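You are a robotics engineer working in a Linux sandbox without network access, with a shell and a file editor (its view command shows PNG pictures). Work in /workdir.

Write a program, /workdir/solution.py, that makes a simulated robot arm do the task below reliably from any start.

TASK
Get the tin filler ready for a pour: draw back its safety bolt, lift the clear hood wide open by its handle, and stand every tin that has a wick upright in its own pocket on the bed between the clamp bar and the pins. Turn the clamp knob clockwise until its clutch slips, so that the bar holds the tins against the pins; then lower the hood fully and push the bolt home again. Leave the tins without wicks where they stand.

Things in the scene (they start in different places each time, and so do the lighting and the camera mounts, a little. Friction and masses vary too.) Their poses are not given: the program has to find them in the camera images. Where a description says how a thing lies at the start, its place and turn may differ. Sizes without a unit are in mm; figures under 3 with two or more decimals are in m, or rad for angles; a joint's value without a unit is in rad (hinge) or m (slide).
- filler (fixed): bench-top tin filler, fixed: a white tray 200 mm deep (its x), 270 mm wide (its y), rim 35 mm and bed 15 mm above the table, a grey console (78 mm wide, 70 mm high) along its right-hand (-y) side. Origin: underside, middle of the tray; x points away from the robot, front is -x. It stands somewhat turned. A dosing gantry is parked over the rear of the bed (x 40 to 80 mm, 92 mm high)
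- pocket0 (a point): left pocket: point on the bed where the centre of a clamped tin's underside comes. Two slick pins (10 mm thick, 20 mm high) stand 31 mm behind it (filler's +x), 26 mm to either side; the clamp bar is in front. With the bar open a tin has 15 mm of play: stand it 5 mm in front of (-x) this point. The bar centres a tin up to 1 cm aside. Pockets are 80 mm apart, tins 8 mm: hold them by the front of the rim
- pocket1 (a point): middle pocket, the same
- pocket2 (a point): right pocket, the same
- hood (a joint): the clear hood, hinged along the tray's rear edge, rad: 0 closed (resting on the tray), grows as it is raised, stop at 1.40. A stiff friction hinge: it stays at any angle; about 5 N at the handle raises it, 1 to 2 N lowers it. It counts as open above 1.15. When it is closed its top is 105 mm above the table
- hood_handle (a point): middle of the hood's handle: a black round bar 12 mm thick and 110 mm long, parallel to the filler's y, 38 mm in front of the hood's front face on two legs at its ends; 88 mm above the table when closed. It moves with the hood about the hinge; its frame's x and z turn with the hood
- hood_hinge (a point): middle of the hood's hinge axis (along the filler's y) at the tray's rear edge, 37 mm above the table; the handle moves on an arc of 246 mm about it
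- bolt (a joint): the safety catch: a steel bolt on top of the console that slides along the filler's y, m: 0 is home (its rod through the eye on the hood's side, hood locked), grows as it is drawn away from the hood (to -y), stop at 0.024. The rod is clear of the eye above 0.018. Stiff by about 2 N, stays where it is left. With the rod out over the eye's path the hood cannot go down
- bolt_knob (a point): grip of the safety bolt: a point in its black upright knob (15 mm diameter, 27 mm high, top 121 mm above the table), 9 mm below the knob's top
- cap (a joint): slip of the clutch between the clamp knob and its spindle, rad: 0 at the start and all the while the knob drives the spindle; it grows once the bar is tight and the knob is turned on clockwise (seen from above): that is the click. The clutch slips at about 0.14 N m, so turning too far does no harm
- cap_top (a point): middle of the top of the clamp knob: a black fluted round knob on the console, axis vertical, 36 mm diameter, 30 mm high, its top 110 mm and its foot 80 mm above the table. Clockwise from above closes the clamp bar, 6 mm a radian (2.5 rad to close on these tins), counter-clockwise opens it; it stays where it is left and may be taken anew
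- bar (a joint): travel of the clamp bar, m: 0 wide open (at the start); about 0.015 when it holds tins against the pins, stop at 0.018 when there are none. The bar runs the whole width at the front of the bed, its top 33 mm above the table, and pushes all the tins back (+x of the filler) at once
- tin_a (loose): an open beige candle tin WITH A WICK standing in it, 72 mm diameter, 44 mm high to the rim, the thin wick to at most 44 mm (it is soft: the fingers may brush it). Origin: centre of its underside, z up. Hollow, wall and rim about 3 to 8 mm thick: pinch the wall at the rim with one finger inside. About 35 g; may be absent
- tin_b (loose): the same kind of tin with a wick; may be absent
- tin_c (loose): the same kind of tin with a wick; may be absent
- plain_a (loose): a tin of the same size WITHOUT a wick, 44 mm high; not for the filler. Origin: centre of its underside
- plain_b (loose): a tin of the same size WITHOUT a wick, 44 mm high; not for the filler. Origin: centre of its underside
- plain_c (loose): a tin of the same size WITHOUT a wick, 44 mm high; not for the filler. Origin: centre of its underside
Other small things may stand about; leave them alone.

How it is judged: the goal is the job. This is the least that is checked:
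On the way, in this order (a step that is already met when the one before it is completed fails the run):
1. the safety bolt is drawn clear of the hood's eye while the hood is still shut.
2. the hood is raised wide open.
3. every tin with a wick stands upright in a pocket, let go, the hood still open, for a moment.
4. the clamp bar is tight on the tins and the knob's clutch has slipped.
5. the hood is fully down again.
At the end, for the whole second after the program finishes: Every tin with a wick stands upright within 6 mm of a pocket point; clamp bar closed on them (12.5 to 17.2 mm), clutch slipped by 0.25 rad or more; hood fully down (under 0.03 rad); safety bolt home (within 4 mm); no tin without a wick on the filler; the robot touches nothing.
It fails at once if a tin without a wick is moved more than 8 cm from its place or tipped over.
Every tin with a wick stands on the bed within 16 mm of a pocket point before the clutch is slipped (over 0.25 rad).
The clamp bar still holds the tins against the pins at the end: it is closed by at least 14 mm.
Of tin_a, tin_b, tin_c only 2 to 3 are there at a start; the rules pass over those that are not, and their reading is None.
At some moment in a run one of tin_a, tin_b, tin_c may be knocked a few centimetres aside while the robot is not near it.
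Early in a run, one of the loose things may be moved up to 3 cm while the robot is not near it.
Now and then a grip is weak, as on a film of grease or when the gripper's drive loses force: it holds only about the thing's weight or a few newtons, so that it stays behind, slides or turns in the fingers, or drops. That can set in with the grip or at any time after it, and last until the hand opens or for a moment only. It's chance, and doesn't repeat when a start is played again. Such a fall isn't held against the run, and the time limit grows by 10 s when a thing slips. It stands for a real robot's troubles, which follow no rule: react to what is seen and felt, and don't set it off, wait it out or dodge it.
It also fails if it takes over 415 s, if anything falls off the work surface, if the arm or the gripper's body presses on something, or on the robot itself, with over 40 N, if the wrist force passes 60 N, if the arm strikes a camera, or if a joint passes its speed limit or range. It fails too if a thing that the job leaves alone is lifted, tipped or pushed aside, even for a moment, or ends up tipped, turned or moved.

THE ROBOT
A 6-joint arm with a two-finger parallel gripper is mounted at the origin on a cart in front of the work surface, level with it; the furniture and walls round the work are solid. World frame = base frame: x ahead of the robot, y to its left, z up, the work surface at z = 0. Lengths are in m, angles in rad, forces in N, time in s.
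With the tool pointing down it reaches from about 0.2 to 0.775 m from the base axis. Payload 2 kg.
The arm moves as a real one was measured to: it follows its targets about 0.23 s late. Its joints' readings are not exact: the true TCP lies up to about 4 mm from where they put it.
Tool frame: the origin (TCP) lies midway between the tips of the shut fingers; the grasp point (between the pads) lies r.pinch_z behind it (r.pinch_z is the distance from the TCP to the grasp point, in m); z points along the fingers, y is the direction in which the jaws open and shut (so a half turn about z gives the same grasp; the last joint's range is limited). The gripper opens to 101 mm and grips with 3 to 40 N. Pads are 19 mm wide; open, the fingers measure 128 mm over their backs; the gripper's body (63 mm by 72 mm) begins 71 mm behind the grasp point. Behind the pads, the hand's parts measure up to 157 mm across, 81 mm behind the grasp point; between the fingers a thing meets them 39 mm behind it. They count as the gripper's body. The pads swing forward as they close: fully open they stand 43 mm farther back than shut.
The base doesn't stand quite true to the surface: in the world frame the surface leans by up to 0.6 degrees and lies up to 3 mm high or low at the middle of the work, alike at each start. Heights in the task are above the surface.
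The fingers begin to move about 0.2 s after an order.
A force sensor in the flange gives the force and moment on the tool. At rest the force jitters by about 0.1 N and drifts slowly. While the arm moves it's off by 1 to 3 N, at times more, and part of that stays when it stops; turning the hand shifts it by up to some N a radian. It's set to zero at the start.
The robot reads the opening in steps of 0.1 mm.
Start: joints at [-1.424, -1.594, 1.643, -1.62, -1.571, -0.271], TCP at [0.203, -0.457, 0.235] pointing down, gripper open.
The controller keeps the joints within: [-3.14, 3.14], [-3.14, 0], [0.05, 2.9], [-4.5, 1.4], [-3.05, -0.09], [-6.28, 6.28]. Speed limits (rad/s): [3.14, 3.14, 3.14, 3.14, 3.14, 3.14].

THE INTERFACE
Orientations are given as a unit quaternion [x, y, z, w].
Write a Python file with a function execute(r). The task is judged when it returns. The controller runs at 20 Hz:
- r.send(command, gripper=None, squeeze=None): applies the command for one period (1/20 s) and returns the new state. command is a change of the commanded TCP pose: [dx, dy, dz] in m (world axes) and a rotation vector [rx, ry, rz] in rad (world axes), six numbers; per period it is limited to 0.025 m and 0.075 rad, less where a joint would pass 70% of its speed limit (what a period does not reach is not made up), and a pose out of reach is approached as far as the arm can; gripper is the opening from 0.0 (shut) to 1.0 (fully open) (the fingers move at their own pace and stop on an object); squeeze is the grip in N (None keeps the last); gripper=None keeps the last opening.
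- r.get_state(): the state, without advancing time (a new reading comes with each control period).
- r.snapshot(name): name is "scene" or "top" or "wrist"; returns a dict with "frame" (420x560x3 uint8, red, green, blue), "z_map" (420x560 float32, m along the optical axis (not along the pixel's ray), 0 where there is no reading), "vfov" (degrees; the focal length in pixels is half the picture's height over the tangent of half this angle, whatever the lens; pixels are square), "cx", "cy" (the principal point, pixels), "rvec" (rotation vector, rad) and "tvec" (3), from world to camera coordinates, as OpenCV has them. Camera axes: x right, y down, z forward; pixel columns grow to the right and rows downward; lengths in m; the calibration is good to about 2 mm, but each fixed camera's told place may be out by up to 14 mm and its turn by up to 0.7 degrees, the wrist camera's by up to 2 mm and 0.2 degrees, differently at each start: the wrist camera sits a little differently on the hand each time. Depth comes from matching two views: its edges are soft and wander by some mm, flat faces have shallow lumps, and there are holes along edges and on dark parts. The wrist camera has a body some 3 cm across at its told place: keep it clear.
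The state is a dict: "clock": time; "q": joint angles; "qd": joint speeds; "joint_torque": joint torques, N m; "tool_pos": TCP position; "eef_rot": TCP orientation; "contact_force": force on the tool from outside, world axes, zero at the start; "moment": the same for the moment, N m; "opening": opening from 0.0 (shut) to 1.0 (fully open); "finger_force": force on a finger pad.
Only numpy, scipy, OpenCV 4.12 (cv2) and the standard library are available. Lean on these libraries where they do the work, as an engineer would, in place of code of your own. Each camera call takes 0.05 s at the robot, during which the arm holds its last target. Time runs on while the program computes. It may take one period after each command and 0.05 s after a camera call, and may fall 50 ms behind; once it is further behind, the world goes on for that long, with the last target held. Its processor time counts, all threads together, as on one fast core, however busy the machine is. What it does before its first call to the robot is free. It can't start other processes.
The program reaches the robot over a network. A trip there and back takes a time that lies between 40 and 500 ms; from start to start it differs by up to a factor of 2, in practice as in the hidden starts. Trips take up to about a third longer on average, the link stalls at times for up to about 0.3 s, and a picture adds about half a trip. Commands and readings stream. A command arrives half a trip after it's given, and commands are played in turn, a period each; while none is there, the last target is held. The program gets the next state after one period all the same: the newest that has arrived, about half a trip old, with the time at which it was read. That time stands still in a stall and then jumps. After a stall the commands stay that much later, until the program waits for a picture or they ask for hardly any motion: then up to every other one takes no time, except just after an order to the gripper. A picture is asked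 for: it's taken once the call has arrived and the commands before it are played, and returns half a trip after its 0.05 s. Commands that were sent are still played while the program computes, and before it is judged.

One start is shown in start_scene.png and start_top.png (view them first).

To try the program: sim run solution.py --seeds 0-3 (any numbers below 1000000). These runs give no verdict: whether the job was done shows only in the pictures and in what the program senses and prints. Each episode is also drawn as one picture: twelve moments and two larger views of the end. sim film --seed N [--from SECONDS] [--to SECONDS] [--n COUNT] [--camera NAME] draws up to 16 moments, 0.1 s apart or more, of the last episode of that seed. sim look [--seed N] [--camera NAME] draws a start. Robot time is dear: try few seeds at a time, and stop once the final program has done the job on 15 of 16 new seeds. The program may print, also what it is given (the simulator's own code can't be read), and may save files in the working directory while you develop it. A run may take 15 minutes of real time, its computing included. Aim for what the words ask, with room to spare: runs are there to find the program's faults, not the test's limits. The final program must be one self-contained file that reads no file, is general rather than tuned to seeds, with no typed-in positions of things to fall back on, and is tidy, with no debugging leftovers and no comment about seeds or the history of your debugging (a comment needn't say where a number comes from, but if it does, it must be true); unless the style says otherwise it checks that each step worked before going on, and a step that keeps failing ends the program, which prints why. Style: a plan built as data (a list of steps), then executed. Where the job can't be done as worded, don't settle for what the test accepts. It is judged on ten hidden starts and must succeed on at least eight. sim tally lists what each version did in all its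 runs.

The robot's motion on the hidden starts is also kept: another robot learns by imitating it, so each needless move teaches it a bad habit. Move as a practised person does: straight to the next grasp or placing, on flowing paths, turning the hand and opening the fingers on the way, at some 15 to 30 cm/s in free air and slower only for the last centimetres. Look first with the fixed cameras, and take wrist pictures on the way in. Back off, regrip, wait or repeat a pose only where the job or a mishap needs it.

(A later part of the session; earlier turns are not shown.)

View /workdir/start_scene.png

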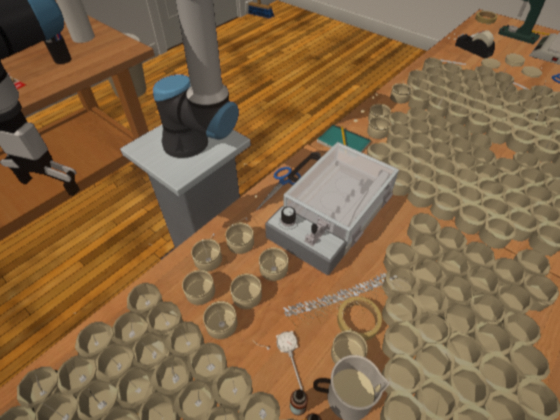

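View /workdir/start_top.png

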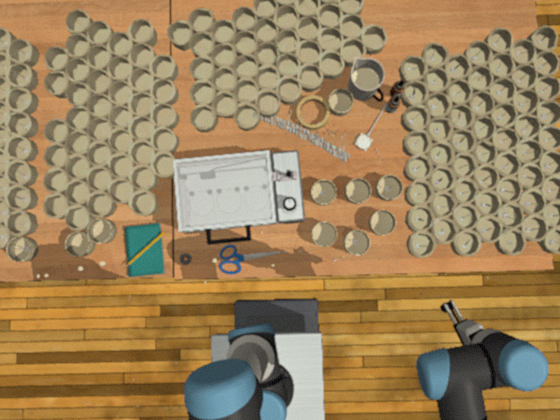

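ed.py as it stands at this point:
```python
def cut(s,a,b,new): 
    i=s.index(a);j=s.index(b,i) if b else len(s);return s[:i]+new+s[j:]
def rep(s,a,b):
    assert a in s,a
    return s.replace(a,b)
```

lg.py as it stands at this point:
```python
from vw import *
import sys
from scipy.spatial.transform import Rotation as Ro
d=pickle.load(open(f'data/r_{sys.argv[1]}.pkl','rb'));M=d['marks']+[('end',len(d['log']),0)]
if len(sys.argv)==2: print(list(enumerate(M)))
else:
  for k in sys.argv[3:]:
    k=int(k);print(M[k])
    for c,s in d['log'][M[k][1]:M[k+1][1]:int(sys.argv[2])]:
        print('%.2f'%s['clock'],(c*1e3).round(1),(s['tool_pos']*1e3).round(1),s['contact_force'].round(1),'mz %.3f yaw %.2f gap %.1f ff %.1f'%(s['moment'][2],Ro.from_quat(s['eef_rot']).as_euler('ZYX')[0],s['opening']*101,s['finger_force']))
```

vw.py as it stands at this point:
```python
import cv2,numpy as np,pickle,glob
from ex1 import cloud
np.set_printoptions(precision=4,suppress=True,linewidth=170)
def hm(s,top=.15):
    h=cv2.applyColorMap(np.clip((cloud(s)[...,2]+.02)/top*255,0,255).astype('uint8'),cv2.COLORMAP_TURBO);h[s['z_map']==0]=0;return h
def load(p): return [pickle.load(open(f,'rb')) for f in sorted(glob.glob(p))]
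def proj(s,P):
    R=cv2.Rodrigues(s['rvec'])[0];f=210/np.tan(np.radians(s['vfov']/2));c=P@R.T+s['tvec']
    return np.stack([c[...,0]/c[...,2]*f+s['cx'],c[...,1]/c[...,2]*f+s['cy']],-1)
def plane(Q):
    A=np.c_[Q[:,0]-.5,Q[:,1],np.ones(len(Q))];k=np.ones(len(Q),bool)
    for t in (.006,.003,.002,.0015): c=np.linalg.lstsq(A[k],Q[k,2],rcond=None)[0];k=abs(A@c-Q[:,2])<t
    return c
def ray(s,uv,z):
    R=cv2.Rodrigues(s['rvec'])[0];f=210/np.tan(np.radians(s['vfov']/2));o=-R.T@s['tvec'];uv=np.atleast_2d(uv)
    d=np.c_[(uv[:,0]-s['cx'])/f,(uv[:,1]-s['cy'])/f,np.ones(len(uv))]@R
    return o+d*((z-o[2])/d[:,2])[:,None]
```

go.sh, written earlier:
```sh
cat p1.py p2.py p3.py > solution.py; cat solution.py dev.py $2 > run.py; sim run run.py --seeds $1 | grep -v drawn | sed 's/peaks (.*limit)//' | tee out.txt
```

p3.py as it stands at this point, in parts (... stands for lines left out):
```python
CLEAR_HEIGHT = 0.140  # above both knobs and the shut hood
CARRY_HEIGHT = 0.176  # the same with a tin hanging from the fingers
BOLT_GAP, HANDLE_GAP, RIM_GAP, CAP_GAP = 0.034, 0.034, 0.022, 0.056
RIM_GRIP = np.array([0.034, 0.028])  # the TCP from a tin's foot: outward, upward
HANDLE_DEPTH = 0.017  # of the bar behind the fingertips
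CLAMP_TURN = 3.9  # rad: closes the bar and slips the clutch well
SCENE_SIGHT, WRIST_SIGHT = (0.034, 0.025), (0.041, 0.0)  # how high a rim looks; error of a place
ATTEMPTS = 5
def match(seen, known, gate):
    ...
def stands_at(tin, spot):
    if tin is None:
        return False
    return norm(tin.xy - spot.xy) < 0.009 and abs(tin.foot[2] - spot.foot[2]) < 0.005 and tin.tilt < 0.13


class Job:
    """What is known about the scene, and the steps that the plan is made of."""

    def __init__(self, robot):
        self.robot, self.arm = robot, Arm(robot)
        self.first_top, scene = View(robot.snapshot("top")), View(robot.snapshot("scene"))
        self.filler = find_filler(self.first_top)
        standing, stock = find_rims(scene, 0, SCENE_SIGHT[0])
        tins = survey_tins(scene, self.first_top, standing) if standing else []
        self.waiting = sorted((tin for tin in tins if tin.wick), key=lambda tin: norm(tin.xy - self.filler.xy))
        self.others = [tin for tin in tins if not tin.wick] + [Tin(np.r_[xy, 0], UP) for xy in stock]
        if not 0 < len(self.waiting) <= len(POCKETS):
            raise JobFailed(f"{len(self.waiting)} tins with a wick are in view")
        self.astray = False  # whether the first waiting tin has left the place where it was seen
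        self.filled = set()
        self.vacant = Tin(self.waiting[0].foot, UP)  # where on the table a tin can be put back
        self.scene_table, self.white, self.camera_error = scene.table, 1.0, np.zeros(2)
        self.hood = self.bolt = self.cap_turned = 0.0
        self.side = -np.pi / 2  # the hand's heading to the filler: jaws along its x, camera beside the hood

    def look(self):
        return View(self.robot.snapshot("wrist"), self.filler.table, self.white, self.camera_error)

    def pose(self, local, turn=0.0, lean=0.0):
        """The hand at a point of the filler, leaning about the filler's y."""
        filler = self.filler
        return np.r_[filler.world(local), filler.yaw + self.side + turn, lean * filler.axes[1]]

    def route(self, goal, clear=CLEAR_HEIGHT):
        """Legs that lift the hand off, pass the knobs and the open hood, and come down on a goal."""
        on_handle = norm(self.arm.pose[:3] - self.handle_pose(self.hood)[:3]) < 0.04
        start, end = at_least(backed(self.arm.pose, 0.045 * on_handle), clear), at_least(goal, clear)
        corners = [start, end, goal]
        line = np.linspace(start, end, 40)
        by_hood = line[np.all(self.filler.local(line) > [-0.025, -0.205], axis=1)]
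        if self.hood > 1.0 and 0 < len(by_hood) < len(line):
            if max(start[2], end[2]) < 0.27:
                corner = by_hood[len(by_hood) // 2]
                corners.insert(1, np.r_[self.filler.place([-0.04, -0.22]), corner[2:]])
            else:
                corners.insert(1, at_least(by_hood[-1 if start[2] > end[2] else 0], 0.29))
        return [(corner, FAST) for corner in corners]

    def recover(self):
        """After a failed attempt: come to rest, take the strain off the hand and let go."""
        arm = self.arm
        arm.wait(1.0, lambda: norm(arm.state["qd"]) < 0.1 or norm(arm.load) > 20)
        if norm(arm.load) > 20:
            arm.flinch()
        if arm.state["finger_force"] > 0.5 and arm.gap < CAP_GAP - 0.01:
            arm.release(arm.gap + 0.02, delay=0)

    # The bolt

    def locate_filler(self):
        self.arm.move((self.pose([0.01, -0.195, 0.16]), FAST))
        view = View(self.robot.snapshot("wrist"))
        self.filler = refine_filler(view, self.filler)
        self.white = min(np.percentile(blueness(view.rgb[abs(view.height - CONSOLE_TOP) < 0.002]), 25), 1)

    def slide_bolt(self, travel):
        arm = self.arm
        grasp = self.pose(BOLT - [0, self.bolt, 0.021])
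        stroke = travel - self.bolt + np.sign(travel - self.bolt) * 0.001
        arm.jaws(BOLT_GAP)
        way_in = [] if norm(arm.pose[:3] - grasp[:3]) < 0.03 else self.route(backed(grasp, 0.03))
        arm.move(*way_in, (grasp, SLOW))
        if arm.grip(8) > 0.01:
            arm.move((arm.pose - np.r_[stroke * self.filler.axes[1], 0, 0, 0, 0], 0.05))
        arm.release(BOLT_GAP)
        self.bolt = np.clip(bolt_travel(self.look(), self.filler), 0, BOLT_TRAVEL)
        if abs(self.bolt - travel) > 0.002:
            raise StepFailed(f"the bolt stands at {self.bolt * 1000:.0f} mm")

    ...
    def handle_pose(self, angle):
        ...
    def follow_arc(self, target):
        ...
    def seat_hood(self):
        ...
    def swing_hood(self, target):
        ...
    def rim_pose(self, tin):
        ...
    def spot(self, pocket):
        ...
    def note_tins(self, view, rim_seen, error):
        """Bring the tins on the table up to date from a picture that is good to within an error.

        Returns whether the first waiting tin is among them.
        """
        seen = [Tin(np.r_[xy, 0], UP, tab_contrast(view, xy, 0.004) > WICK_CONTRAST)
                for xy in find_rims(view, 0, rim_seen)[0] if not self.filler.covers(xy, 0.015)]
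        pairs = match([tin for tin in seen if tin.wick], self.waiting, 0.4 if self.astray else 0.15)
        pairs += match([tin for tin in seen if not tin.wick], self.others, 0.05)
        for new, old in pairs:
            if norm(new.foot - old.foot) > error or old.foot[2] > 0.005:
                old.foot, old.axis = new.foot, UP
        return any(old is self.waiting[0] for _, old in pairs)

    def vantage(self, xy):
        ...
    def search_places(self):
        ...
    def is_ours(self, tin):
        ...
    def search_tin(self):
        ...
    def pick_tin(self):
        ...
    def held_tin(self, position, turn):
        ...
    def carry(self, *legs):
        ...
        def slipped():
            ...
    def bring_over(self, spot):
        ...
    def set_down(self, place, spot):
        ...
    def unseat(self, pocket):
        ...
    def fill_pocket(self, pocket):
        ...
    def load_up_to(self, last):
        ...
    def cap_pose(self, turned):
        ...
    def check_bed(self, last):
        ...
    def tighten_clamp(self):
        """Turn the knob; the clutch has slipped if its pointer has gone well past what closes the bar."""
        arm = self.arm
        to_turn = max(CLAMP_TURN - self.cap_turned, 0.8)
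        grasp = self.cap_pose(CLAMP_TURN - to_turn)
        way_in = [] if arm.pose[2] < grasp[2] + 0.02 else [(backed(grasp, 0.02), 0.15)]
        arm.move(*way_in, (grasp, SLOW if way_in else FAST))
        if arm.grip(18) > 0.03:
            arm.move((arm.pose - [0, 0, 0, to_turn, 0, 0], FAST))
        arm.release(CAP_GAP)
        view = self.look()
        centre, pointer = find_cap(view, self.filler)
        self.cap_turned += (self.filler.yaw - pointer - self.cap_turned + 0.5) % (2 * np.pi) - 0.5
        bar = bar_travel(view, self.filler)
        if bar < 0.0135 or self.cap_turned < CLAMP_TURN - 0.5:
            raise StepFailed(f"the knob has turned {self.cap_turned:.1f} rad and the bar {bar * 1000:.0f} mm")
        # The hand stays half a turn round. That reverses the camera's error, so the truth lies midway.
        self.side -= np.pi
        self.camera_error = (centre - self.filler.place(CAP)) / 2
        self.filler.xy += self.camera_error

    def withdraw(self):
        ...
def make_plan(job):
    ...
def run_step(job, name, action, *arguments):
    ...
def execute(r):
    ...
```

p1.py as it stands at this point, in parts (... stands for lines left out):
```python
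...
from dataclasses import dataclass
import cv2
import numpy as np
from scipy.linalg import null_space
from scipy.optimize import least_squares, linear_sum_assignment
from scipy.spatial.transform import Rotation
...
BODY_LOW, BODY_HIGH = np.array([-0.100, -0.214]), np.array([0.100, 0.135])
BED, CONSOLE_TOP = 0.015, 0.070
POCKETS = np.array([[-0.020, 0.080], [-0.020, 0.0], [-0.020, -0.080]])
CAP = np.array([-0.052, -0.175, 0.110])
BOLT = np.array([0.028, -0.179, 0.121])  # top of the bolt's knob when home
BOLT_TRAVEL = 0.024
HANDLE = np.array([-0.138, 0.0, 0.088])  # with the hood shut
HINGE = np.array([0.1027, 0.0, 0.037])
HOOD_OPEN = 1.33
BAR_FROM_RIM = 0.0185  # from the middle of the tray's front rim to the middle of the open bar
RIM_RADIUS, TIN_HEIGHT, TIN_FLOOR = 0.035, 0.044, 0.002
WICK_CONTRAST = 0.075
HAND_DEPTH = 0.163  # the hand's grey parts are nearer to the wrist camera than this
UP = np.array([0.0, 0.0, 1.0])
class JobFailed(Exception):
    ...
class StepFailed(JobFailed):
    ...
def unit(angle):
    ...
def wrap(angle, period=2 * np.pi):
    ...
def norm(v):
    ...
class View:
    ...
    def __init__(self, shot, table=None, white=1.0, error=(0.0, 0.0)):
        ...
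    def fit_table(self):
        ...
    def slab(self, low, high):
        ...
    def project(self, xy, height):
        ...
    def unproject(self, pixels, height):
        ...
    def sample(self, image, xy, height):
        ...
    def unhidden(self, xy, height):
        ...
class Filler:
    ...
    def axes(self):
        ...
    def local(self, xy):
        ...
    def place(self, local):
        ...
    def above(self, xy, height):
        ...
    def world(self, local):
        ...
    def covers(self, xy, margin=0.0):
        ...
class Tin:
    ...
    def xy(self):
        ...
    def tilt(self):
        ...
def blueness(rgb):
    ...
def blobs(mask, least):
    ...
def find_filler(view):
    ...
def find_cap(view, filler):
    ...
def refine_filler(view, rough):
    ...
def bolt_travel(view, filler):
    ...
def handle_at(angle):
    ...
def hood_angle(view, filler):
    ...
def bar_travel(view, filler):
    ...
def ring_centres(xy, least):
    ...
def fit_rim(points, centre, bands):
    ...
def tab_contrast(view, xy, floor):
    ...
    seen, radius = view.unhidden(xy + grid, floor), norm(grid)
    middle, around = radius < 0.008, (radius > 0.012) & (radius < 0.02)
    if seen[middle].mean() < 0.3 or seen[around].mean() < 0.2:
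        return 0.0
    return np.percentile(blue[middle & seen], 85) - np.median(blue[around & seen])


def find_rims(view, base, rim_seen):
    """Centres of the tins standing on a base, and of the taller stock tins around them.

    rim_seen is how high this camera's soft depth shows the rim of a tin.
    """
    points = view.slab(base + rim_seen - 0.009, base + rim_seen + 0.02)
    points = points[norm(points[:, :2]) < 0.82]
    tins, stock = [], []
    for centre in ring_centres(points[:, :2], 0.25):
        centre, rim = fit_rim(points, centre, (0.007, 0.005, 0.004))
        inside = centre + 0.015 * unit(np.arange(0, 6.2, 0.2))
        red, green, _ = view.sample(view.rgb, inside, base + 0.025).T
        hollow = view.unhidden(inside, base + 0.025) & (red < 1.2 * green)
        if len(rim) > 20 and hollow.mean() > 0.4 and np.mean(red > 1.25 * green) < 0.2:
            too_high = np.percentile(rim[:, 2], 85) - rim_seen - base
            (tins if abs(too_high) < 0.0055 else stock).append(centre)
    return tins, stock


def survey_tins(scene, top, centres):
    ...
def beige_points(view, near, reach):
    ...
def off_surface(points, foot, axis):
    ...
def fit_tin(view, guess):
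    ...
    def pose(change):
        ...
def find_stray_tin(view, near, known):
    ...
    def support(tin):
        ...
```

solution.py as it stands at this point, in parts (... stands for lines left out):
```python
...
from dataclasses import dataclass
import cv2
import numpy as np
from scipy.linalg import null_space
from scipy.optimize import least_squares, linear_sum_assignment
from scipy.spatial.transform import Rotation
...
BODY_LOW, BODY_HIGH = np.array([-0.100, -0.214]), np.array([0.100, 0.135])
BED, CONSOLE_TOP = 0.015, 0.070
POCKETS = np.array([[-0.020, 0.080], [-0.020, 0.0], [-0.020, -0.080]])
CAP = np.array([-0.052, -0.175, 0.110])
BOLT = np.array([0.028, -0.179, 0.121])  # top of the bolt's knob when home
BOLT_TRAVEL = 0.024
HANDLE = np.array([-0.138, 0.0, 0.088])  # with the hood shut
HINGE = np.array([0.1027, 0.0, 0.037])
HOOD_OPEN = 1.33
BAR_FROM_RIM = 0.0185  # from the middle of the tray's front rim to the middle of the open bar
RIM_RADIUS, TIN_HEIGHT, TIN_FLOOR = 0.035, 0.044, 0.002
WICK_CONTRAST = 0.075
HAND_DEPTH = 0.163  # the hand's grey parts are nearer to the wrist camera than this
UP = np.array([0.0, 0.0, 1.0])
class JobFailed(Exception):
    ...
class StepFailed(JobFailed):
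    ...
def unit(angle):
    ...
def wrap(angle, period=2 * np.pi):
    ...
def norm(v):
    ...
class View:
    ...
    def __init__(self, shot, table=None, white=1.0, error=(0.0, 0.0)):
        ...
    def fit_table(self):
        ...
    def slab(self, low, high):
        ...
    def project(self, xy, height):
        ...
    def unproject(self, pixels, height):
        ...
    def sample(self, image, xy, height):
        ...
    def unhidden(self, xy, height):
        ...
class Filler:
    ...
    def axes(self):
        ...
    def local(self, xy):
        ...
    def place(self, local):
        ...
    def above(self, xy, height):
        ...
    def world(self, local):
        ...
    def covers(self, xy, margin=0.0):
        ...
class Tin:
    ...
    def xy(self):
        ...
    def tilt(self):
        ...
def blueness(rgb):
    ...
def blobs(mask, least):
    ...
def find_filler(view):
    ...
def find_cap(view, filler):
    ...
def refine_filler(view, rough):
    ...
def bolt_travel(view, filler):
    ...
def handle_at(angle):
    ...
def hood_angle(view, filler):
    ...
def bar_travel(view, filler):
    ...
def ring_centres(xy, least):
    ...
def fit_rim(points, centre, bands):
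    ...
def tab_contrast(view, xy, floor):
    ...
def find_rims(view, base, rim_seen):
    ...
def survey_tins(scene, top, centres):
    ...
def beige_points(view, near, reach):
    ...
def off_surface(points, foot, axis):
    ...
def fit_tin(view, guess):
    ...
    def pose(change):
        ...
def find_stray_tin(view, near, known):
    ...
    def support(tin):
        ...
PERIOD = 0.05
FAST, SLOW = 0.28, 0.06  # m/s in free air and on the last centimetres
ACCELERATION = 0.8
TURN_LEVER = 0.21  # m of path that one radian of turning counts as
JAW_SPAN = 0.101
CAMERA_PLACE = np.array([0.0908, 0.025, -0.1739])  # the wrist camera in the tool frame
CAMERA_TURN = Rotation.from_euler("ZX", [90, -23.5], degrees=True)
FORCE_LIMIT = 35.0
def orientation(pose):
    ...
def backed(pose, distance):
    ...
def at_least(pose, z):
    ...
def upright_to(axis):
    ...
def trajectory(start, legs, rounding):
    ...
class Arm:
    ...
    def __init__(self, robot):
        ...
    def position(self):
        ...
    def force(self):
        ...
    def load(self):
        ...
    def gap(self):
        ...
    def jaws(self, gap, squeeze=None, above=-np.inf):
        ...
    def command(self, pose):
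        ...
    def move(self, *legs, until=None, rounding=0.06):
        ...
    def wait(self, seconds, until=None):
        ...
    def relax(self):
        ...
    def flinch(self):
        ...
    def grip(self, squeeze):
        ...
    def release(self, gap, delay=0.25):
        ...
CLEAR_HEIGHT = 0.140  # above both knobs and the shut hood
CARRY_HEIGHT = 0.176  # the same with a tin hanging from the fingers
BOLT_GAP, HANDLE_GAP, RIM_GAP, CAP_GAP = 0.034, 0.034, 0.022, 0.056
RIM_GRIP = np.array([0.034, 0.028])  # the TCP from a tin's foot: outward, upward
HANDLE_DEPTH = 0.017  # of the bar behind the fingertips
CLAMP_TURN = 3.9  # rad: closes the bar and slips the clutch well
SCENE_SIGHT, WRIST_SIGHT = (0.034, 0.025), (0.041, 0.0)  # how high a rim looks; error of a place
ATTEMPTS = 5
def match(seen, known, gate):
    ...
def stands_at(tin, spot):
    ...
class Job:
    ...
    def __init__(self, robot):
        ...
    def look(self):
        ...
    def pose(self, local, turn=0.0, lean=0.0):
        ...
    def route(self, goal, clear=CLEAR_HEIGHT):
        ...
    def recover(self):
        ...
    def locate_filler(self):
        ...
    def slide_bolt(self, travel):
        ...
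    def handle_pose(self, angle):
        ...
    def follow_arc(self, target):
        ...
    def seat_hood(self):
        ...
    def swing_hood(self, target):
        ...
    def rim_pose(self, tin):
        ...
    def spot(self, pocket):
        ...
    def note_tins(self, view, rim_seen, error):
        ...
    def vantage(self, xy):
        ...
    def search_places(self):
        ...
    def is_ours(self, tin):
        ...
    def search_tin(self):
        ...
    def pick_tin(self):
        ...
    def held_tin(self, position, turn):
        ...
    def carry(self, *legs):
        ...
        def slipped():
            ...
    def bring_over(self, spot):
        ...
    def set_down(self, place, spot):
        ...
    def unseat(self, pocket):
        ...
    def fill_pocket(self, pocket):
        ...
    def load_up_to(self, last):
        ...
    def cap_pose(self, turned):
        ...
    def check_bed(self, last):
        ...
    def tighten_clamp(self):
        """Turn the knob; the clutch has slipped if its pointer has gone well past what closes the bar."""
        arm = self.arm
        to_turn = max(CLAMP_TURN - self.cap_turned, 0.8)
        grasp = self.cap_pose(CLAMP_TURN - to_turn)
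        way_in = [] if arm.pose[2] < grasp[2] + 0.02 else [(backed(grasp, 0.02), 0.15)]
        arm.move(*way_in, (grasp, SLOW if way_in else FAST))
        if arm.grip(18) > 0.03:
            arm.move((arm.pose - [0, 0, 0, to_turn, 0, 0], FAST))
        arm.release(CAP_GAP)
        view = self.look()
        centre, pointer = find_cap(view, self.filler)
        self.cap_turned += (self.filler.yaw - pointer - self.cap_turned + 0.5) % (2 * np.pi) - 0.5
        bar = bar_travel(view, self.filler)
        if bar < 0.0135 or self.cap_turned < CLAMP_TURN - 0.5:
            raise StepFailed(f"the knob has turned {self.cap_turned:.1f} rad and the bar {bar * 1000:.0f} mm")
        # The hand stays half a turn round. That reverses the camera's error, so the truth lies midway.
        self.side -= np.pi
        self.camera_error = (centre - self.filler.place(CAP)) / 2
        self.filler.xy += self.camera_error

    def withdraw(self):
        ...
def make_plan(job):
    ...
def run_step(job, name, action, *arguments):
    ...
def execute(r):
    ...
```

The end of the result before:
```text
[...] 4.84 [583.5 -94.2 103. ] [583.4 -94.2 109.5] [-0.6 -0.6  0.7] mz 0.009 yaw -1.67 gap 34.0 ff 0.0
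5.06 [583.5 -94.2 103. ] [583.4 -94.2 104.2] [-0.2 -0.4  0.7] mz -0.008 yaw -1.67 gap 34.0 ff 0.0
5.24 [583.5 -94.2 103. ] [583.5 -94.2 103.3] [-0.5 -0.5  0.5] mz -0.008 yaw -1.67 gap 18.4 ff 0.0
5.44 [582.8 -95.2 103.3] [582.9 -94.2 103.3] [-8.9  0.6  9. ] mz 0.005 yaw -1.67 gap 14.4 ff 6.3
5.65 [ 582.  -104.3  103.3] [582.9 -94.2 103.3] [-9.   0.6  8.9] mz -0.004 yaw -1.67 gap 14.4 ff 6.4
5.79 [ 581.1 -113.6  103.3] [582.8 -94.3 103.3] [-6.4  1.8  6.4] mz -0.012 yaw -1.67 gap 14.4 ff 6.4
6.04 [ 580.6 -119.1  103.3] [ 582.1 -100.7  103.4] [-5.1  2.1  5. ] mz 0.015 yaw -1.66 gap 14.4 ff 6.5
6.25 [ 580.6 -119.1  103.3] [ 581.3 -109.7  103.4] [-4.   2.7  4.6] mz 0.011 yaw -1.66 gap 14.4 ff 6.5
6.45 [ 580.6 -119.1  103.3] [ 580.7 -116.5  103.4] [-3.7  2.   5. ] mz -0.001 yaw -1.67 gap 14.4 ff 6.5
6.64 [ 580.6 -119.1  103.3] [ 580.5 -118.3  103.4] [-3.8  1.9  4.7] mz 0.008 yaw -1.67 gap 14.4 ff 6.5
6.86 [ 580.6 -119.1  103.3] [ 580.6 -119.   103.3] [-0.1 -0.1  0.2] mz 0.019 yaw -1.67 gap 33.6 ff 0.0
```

```bash
cd /workdir; python3 - <<'E'
from ed import *
s=open('p2.py').read()
s=rep(s,"    def wait(",'''    def twist(self, angle):
        """Turn about the vertical, giving way sideways so as to find the held thing's axis. Stops if it binds."""
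        give = np.zeros(2)
        for pose in trajectory(self.pose, [(self.pose + [0, 0, 0, angle, 0, 0], FAST)], 0):
            error = (self.position + self.load * 4e-5)[:2] - pose[:2] - give
            give = np.clip(give + 0.4 * error, -0.005, 0.005)
            self.command(np.r_[pose[:2] + give, pose[2:]])
            if norm(self.load) > FORCE_LIMIT:
                return

    def wait(''')
open('p2.py','w').write(s)
s=open('p3.py').read()
s=rep(s,"arm.move((arm.pose - [0, 0, 0, to_turn, 0, 0], FAST))","arm.twist(-to_turn)")
s=s.replace("find_rims(scene, 0, ","find_rims(scene, ").replace("find_rims(view, 0, ","find_rims(view, ")
s=rep(s,"    # The bolt\n\n","");s=rep(s,"    def slide_bolt","    # The bolt\n\n    def slide_bolt")
open('p3.py','w').write(s)
s=open('p1.py').read()
s=rep(s,"find_rims(view, base, rim_seen)","find_rims(view, rim_seen)");s=s.replace("base + ","").replace(" - base","").replace("standing on a base","standing on the table")
open('p1.py','w').write(s)
E
sed -i 's/,0,.034)/,.034)/g' dev.py; sh go.sh 205,207,200;  python3 lg.py 64305 4 6 | tail -22
```

```text
seed 205: ran (59.25 s, 0.14 s of it while the program computed)
  : {'wrist_N': 19.37, 'joint_speed': 0.42}
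  printed:
    the filler is ready
    left 3 plain moved mm [1, 0, 1]
    data/r_64305.pkl
seed 207: ran (58.53 s, 0.11 s of it while the program computed)
  : {'wrist_N': 17.4, 'joint_speed': 0.42}
  printed:
    the filler is ready
    left 3 plain moved mm [1, 2, 0]
    data/r_67858.pkl
seed 200: ran (56.11 s, 0.3 s of it while the program computed)
  : {'wrist_N': 25.83, 'joint_speed': 0.42}
  printed:
    the filler is ready
    left 3 plain moved mm [0, 2, 30]
    data/r_96197.pkl
3 run
== 64305
0 locate t1 F4 | 1 draw t4 F15 | 2 raise t7 F18 | 3 load t15 F6 | 4 load t25 F11 | 5 check t34 F3 | 6 tighten t36 F21 | 7 lower t42 F21 | 8 push t51 F12 | 9 withdraw t56 F3
== 67858
0 locate t1 F3 | 1 draw t3 F18 | 2 raise t7 F17 | 3 load t15 F7 | 4 load t25 F7 | 5 check t35 F4 | 6 tighten t36 F15 | 7 lower t43 F17 | 8 push t50 F11 | 9 withdraw t55 F4
== 96197
0 locate t1 F3 | 1 draw t3 F16 | 2 raise t7 F16 | 3 load t14 F7 | 4 load t24 F6 | 5 check t33 F3 | 6 tighten t34 F32 | 7 lower t41 F19 | 8 push t48 F16 | 9 withdraw t53 F2
37.43 [504.2 -82.7  88. ] [504.2 -82.7  88.2] [-2.5  0.2  5.6] mz -0.002 yaw -1.29 gap 35.3 ff 16.3
37.62 [504.1 -82.7  88.2] [504.2 -82.7  88.2] [-2.6  0.2  6.3] mz -0.004 yaw -1.29 gap 35.3 ff 16.4
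37.85 [504.1 -82.7  88.2] [504.2 -82.7  88.3] [-2.4 -0.1  5.5] mz 0.017 yaw -1.29 gap 35.3 ff 16.3
38.05 [504.1 -82.7  88.2] [504.1 -82.7  88.3] [-1.6 -0.2  3.3] mz 0.017 yaw -1.34 gap 35.3 ff 16.2
38.25 [503.9 -82.7  88.2] [503.9 -82.8  88.3] [-4.2 -0.3  3.9] mz 0.035 yaw -1.46 gap 35.3 ff 16.3
38.46 [503.5 -82.7  88.2] [503.6 -82.8  88.3] [-8.5 -0.7  8.4] mz 0.034 yaw -1.67 gap 35.3 ff 16.6
38.66 [503.  -82.7  88.2] [503.2 -82.7  88.2] [-11.6   0.9  11.2] mz 0.053 yaw -1.91 gap 35.3 ff 16.9
38.85 [502.6 -82.6  88.2] [502.7 -82.5  88.2] [-12.4   1.4  11.9] mz 0.047 yaw -2.16 gap 35.3 ff 17.1
39.06 [502.1 -82.3  88.2] [502.3 -82.2  88.2] [-13.7   4.3  11.9] mz 0.049 yaw -2.43 gap 35.3 ff 17.1
39.26 [501.6 -81.9  88.2] [501.9 -81.8  88.2] [-14.6   6.9  12.5] mz 0.032 yaw -2.70 gap 35.3 ff 17.1
39.45 [501.3 -81.4  88.2] [501.6 -81.4  88.2] [-12.    7.9  12.8] mz 0.038 yaw -2.95 gap 35.3 ff 17.0
39.65 [501.1 -80.8  88.2] [501.4 -80.8  88.2] [-9.5  8.7  9.3] mz 0.024 yaw 3.07 gap 35.3 ff 16.9
39.86 [501.1 -80.1  88.2] [501.3 -80.2  88.3] [-6.4 12.4  8.1] mz 0.008 yaw 2.79 gap 35.3 ff 16.7
40.04 [501.2 -79.5  88.2] [501.4 -79.7  88.3] [-0.4 11.2  4.5] mz -0.002 yaw 2.55 gap 35.3 ff 16.4
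40.25 [501.6 -78.9  88.2] [501.6 -79.1  88.3] [ 3.1 11.3  1.5] mz 0.023 yaw 2.27 gap 35.3 ff 16.2
40.42 [502.  -78.5  88.2] [501.9 -78.7  88.4] [ 6.3  9.8 -1.9] mz 0.136 yaw 2.04 gap 35.3 ff 16.8
40.63 [502.5 -78.2  88.2] [502.4 -78.3  88.4] [10.1  6.9 -4.1] mz 0.131 yaw 1.76 gap 35.3 ff 17.4
40.86 [503.  -78.   88.2] [503.  -78.1  88.5] [12.   5.1 -7.5] mz 0.118 yaw 1.47 gap 35.3 ff 18.0
41.02 [503.  -78.   88.2] [503.5 -78.1  88.5] [13.2  2.8 -7.2] mz 0.123 yaw 1.30 gap 35.3 ff 18.1
41.23 [503.  -78.   88.2] [503.9 -78.1  88.5] [11.6  0.7 -6.8] mz 0.120 yaw 1.16 gap 35.3 ff 18.2
41.43 [503.  -78.   88.2] [504.  -78.1  88.5] [10.7 -0.3 -6.4] mz 0.119 yaw 1.11 gap 35.3 ff 18.2
41.64 [503.  -78.   88.2] [503.  -78.   88.2] [-0.8  1.2  0.6] mz -0.053 yaw 1.10 gap 45.6 ff 0.0
```

```bash
cd /workdir; python3 lg.py 96197 3 6 | sed -n '9,45p'; python3 - <<'E'
from vw import *
from solution import *
S=pickle.load(open('data/r_96197.pkl','rb'))['shots']
for i,s in list(enumerate(S))[:7]:
    if s['name']=='scene': v=View(s);print(i,sorted(x.round(3).tolist() for x in find_rims(v,.034)[0] if x[1]<0 and tab_contrast(v,x,.004)<.07))
E
```

```text
35.53 [496.7 -56.5  83.7] [496.8 -56.5  96.8] [-0.4 -0.2 -0.2] mz -0.007 yaw -1.28 gap 56.0 ff 0.0
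35.68 [496.7 -56.5  83.7] [496.7 -56.5  88.9] [-0.6  0.3 -0.2] mz -0.000 yaw -1.28 gap 56.0 ff 0.0
35.83 [496.7 -56.5  83.7] [496.7 -56.5  85.3] [ 0.4 -0.2 -0.3] mz -0.009 yaw -1.28 gap 55.6 ff 0.0
36.01 [496.7 -56.5  83.7] [495.8 -56.9  84.1] [-20.8  -2.3  23.7] mz -0.071 yaw -1.28 gap 35.6 ff 16.7
36.12 [495.5 -57.   84.2] [495.7 -57.   84.2] [-16.6  -1.7  18.1] mz -0.065 yaw -1.28 gap 35.6 ff 15.9
36.27 [495.2 -57.   84.2] [495.7 -57.   84.2] [-17.   -1.1  19.2] mz -0.045 yaw -1.28 gap 35.6 ff 15.9
36.44 [495.1 -57.   84.2] [495.6 -57.   84.2] [-13.   -0.4  14.1] mz 0.039 yaw -1.28 gap 35.6 ff 15.5
36.60 [495.1 -57.1  84.2] [495.3 -57.1  84.3] [-6.6  0.6  7.7] mz 0.041 yaw -1.33 gap 35.4 ff 14.9
36.74 [495.1 -57.1  84.2] [495.2 -57.1  84.4] [-2.5  1.2  5.2] mz 0.039 yaw -1.41 gap 35.4 ff 15.4
36.87 [495.1 -57.   84.2] [495.2 -57.1  84.4] [-1.7  0.4  3. ] mz 0.039 yaw -1.51 gap 35.4 ff 15.6
37.05 [495.2 -57.1  84.2] [495.2 -57.1  84.4] [-0.1 -0.2  3.9] mz 0.033 yaw -1.72 gap 35.4 ff 15.8
37.20 [495.3 -57.1  84.2] [495.3 -57.1  84.4] [-0.1  0.8  3.3] mz 0.034 yaw -1.91 gap 35.4 ff 15.9
37.35 [495.3 -57.1  84.2] [495.4 -57.1  84.4] [1.7 0.9 2.6] mz 0.051 yaw -2.10 gap 35.4 ff 15.9
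37.48 [495.4 -57.1  84.2] [495.4 -57.2  84.4] [-0.3  0.2  2.7] mz 0.031 yaw -2.28 gap 35.4 ff 16.0
37.62 [495.4 -57.2  84.2] [495.5 -57.2  84.4] [ 0.5 -1.4  2.8] mz 0.035 yaw -2.46 gap 35.4 ff 16.0
37.77 [495.5 -57.3  84.2] [495.5 -57.3  84.4] [-1.   0.1  1.6] mz 0.048 yaw -2.66 gap 35.4 ff 16.0
37.96 [495.5 -57.3  84.2] [495.5 -57.4  84.4] [0.4 0.1 2.6] mz 0.040 yaw -2.91 gap 35.4 ff 16.0
38.10 [495.5 -57.4  84.2] [495.5 -57.5  84.4] [-0.8 -0.4  3.3] mz 0.053 yaw -3.10 gap 35.4 ff 16.0
38.18 [495.5 -57.5  84.2] [495.5 -57.5  84.4] [-1.7 -0.8  5.3] mz 0.021 yaw 3.07 gap 35.4 ff 16.1
38.18 [495.5 -57.5  84.2] [495.5 -57.5  84.4] [-1.7 -0.8  5.3] mz 0.021 yaw 3.07 gap 35.4 ff 16.1
38.53 [495.4 -57.6  84.2] [495.5 -57.6  84.4] [-3.2  0.8  4.6] mz 0.045 yaw 2.63 gap 35.4 ff 16.1
38.70 [495.4 -57.6  84.2] [495.5 -57.6  84.4] [-2.  -0.6  4.9] mz 0.038 yaw 2.52 gap 35.4 ff 16.1
38.80 [495.4 -57.7  84.2] [495.4 -57.7  84.4] [-2.7  0.5  5.1] mz 0.043 yaw 2.42 gap 35.4 ff 16.2
38.98 [495.3 -57.7  84.2] [495.4 -57.7  84.4] [-3.9 -1.2  5.4] mz 0.148 yaw 2.20 gap 35.4 ff 16.2
39.14 [495.3 -57.7  84.2] [495.3 -57.7  84.4] [-3.5 -0.5  4.7] mz 0.148 yaw 2.00 gap 35.4 ff 16.2
39.30 [495.2 -57.7  84.2] [495.3 -57.7  84.4] [-3.1  0.7  4.9] mz 0.158 yaw 1.79 gap 35.4 ff 16.3
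39.45 [495.2 -57.7  84.2] [495.2 -57.7  84.4] [-3.7 -0.2  6.1] mz 0.146 yaw 1.59 gap 35.4 ff 16.3
39.61 [495.2 -57.7  84.2] [495.2 -57.7  84.4] [-4.2  0.1  5.9] mz 0.151 yaw 1.40 gap 35.4 ff 16.3
39.72 [495.2 -57.7  84.2] [495.2 -57.7  84.4] [-3.5 -0.5  6.1] mz 0.138 yaw 1.30 gap 35.4 ff 16.3
39.89 [495.2 -57.7  84.2] [495.1 -57.7  84.4] [-2.9  0.3  5.6] mz 0.137 yaw 1.18 gap 35.4 ff 16.3
40.05 [495.2 -57.7  84.2] [495.1 -57.7  84.4] [-3.7  0.9  5.8] mz 0.133 yaw 1.13 gap 35.4 ff 16.3
40.14 [495.2 -57.7  84.2] [495.2 -57.7  84.2] [-0.3  0.1  0.5] mz -0.003 yaw 1.12 gap 42.6 ff 0.0
1 [[0.38, -0.356], [0.428, -0.171], [0.564, -0.365]]
5 [[0.381, -0.356], [0.437, -0.199], [0.564, -0.365]]
```

```bash
cd /workdir; sed -i 's/arm.grip(18)/arm.grip(14)/' p3.py; cat p1.py p2.py p3.py > solution.py; sim run solution.py --seeds 300-315 | sed 's/peaks (.*limit)//' > fin.txt; grep -v -e drawn -e printed fin.txt; python3 -c "
import cv2,re,numpy as np
f=re.findall(r'picture: (\S+)',open('fin.txt').read());I=[]
for p in f:
    im=cv2.imread(p);I.append(np.hstack([im[675:975,40:400],im[775:1075,720:1060]]))
for k,n in((0,'a'),(8,'b')): cv2.imwrite(n+'.png',np.vstack([np.hstack(I[i:i+2]) for i in range(k,k+8,2)]))"
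```

View /workdir/a.png

View /workdir/b.png

```text
seed 300: ran (73.18 s, 0.07 s of it while the program computed)
  : {'wrist_N': 17.98, 'joint_speed': 0.42}
    load pocket 1: the tin slipped out of the fingers
    the filler is ready
seed 301: ran (67.55 s, 0.05 s of it while the program computed)
  : {'wrist_N': 17.63, 'joint_speed': 0.42}
    the filler is ready
seed 302: ran (64.98 s, 0.05 s of it while the program computed)
  : {'wrist_N': 18.88, 'joint_speed': 0.42}
    the filler is ready
seed 303: ran (70.08 s)
  : {'wrist_N': 19.1, 'joint_speed': 0.42}
    the filler is ready
seed 304: ran (57.93 s)
  : {'wrist_N': 19.45, 'joint_speed': 0.42}
    the filler is ready
seed 305: ran (66.1 s)
  : {'wrist_N': 19.19, 'joint_speed': 0.42}
    check the bed: the tin in pocket 1 has moved
    the filler is ready
seed 306: ran (53.92 s)
  : {'wrist_N': 19.51, 'joint_speed': 0.42}
    the filler is ready
seed 307: ran (68.99 s)
  : {'wrist_N': 18.63, 'joint_speed': 0.42}
    the filler is ready
seed 308: ran (71.26 s)
  : {'wrist_N': 23.37, 'joint_speed': 0.42}
    the filler is ready
seed 309: ran (58.53 s, 0.05 s of it while the program computed)
  : {'wrist_N': 19.36, 'joint_speed': 0.42}
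    the filler is ready
seed 310: ran (66.07 s)
  : {'wrist_N': 20.36, 'joint_speed': 0.42}
    the filler is ready
seed 311: ran (75.28 s, 0.05 s of it while the program computed)
  : {'wrist_N': 19.1, 'joint_speed': 0.42}
    check the bed: the tin in pocket 2 has moved
    the filler is ready
seed 312: ran (67.05 s, 0.05 s of it while the program computed)
  : {'wrist_N': 19.01, 'joint_speed': 0.42}
    the filler is ready
seed 313: ran (59.63 s)
  : {'wrist_N': 18.45, 'joint_speed': 0.42}
    the filler is ready
seed 314: ran (58.08 s, 0.06 s of it while the program computed)
  : {'wrist_N': 19.83, 'joint_speed': 0.42}
    the filler is ready
seed 315: ran (70.07 s)
  : {'wrist_N': 17.72, 'joint_speed': 0.42}
    the filler is ready
16 run
```

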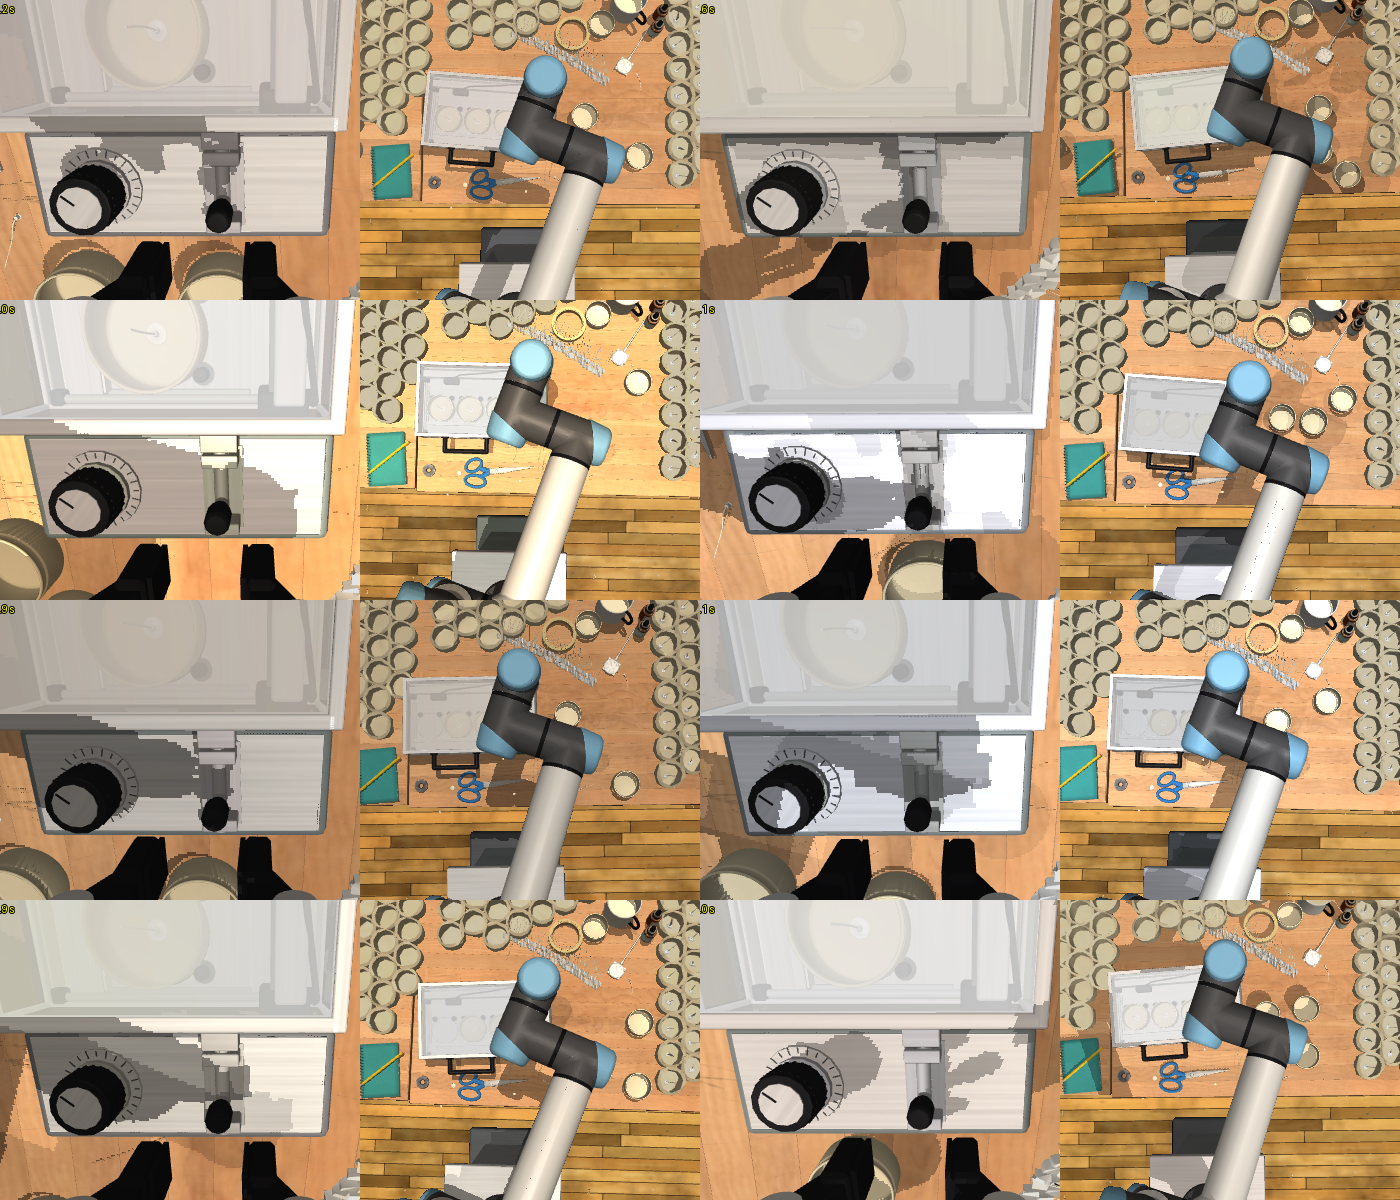

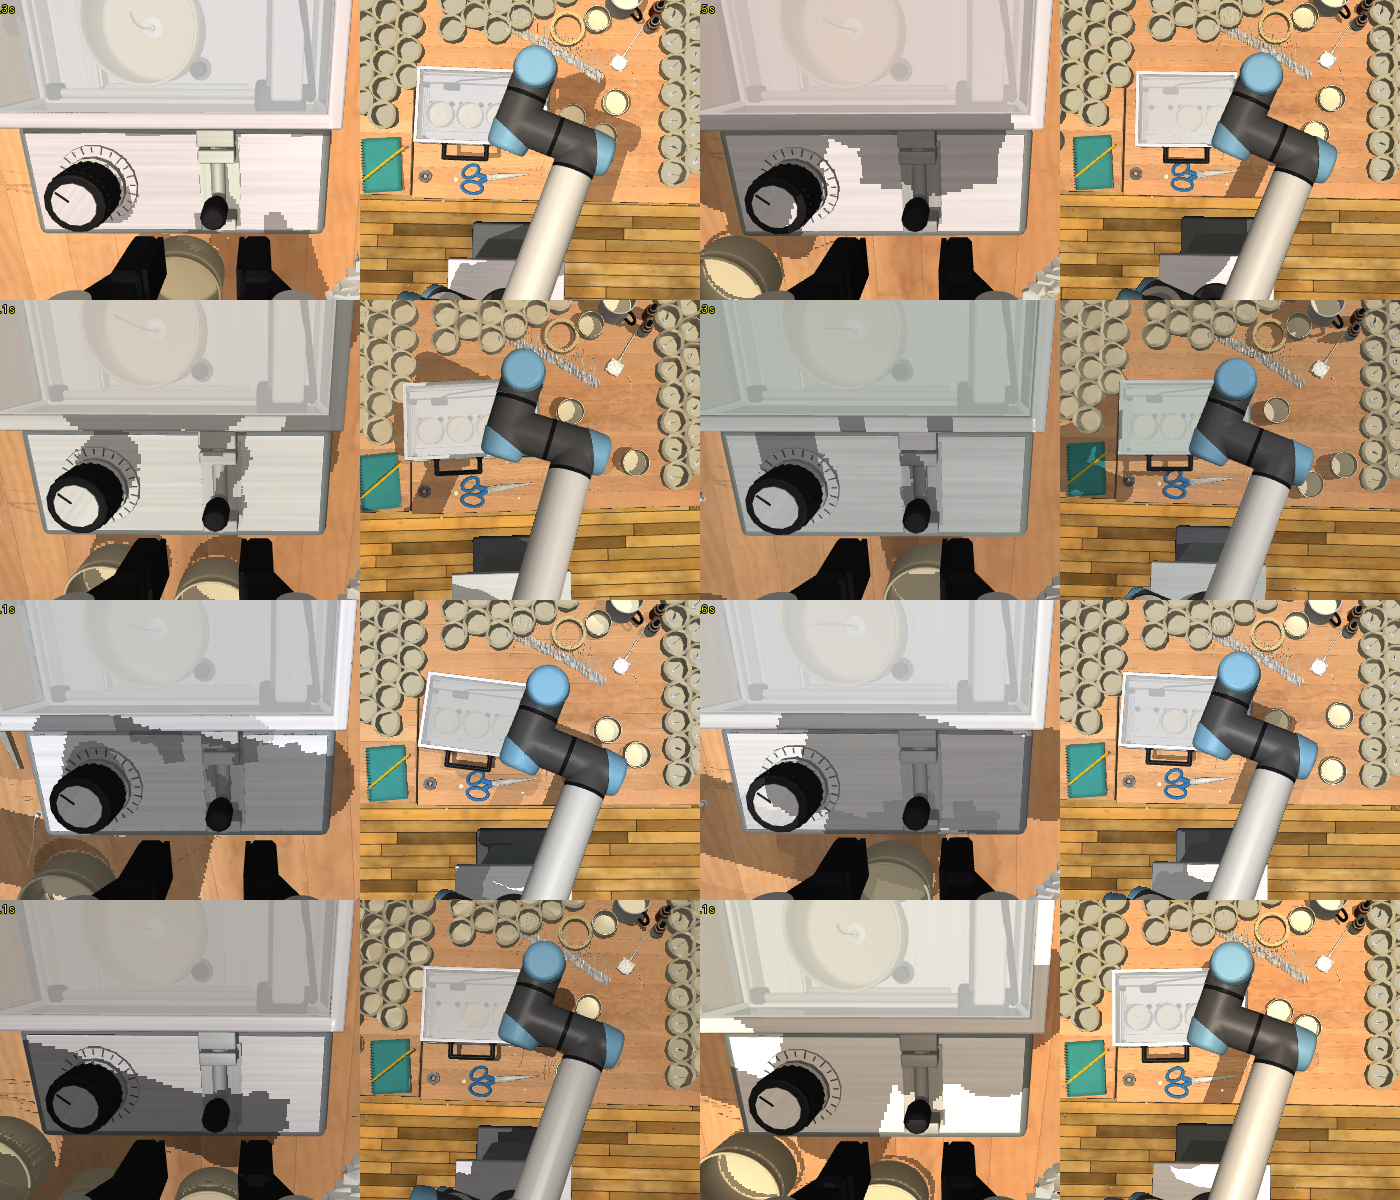

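```bash
cd /workdir; rm -rf data old __pycache__ a.png b.png out.txt fin.txt go.sh p1.py p2.py p3.py t[1-6].py inj*.py dev.py run.py ed.py ex1.py geo.py grab.py kin.py lg.py sh.py sm.py vw.py wk.py; ls; grep -n -i -e 'print(' -e seed -e 'open(' solution.py; sim tally | tail -12
```

```text
pics
solution.py
start_scene.png
start_top.png
964:            print(f"{name}: {failure}")
974:        print("the filler is ready")
976:        print(f"stopped: {failure}")
version 2, ex1.py: 6 runs, on seeds 0-5; peak wrist force 1 N, highest fall 0 mm, largest shift of a thing to be left alone 0 mm
version 3, run.py: 2 runs, on seeds 0-1; peak wrist force 39 N, highest fall 0 mm, largest shift of a thing to be left alone 0 mm
version 4, run.py: 4 runs, on seeds 1-4; peak wrist force 39 N, highest fall 0 mm, largest shift of a thing to be left alone 0 mm
version 5, run.py: 6 runs, on seeds 4-9; peak wrist force 26 N, highest fall 0 mm, largest shift of a thing to be left alone 0 mm
version 6, run.py: 8 runs, on seeds 7-14; peak wrist force 25 N, highest fall 0 mm, largest shift of a thing to be left alone 0 mm
version 7, run.py: 8 runs, on seeds 20-27; peak wrist force 62 N, highest fall 528 mm, largest shift of a thing to be left alone 0 mm
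version 8, run.py: 3 runs, on seeds 30-32; peak wrist force 32 N, highest fall 0 mm, largest shift of a thing to be left alone 0 mm
version 9, run.py: 24 runs, on seeds 100-123; peak wrist force 1 N, highest fall 0 mm, largest shift of a thing to be left alone 0 mm
version 10, solution.py: 8 runs, on seeds 200-207; peak wrist force 37 N, highest fall 0 mm, largest shift of a thing to be left alone 0 mm
version 11, run.py: 1 runs, on seeds 205; peak wrist force 37 N, highest fall 0 mm, largest shift of a thing to be left alone 0 mm
version 12, run.py: 3 runs, on seeds 200,205,207; peak wrist force 26 N, highest fall 0 mm, largest shift of a thing to be left alone 0 mm
version 13, solution.py as it stands: 16 runs, on seeds 300-315; peak wrist force 23 N, highest fall 0 mm, largest shift of a thing to be left alone 0 mm
```

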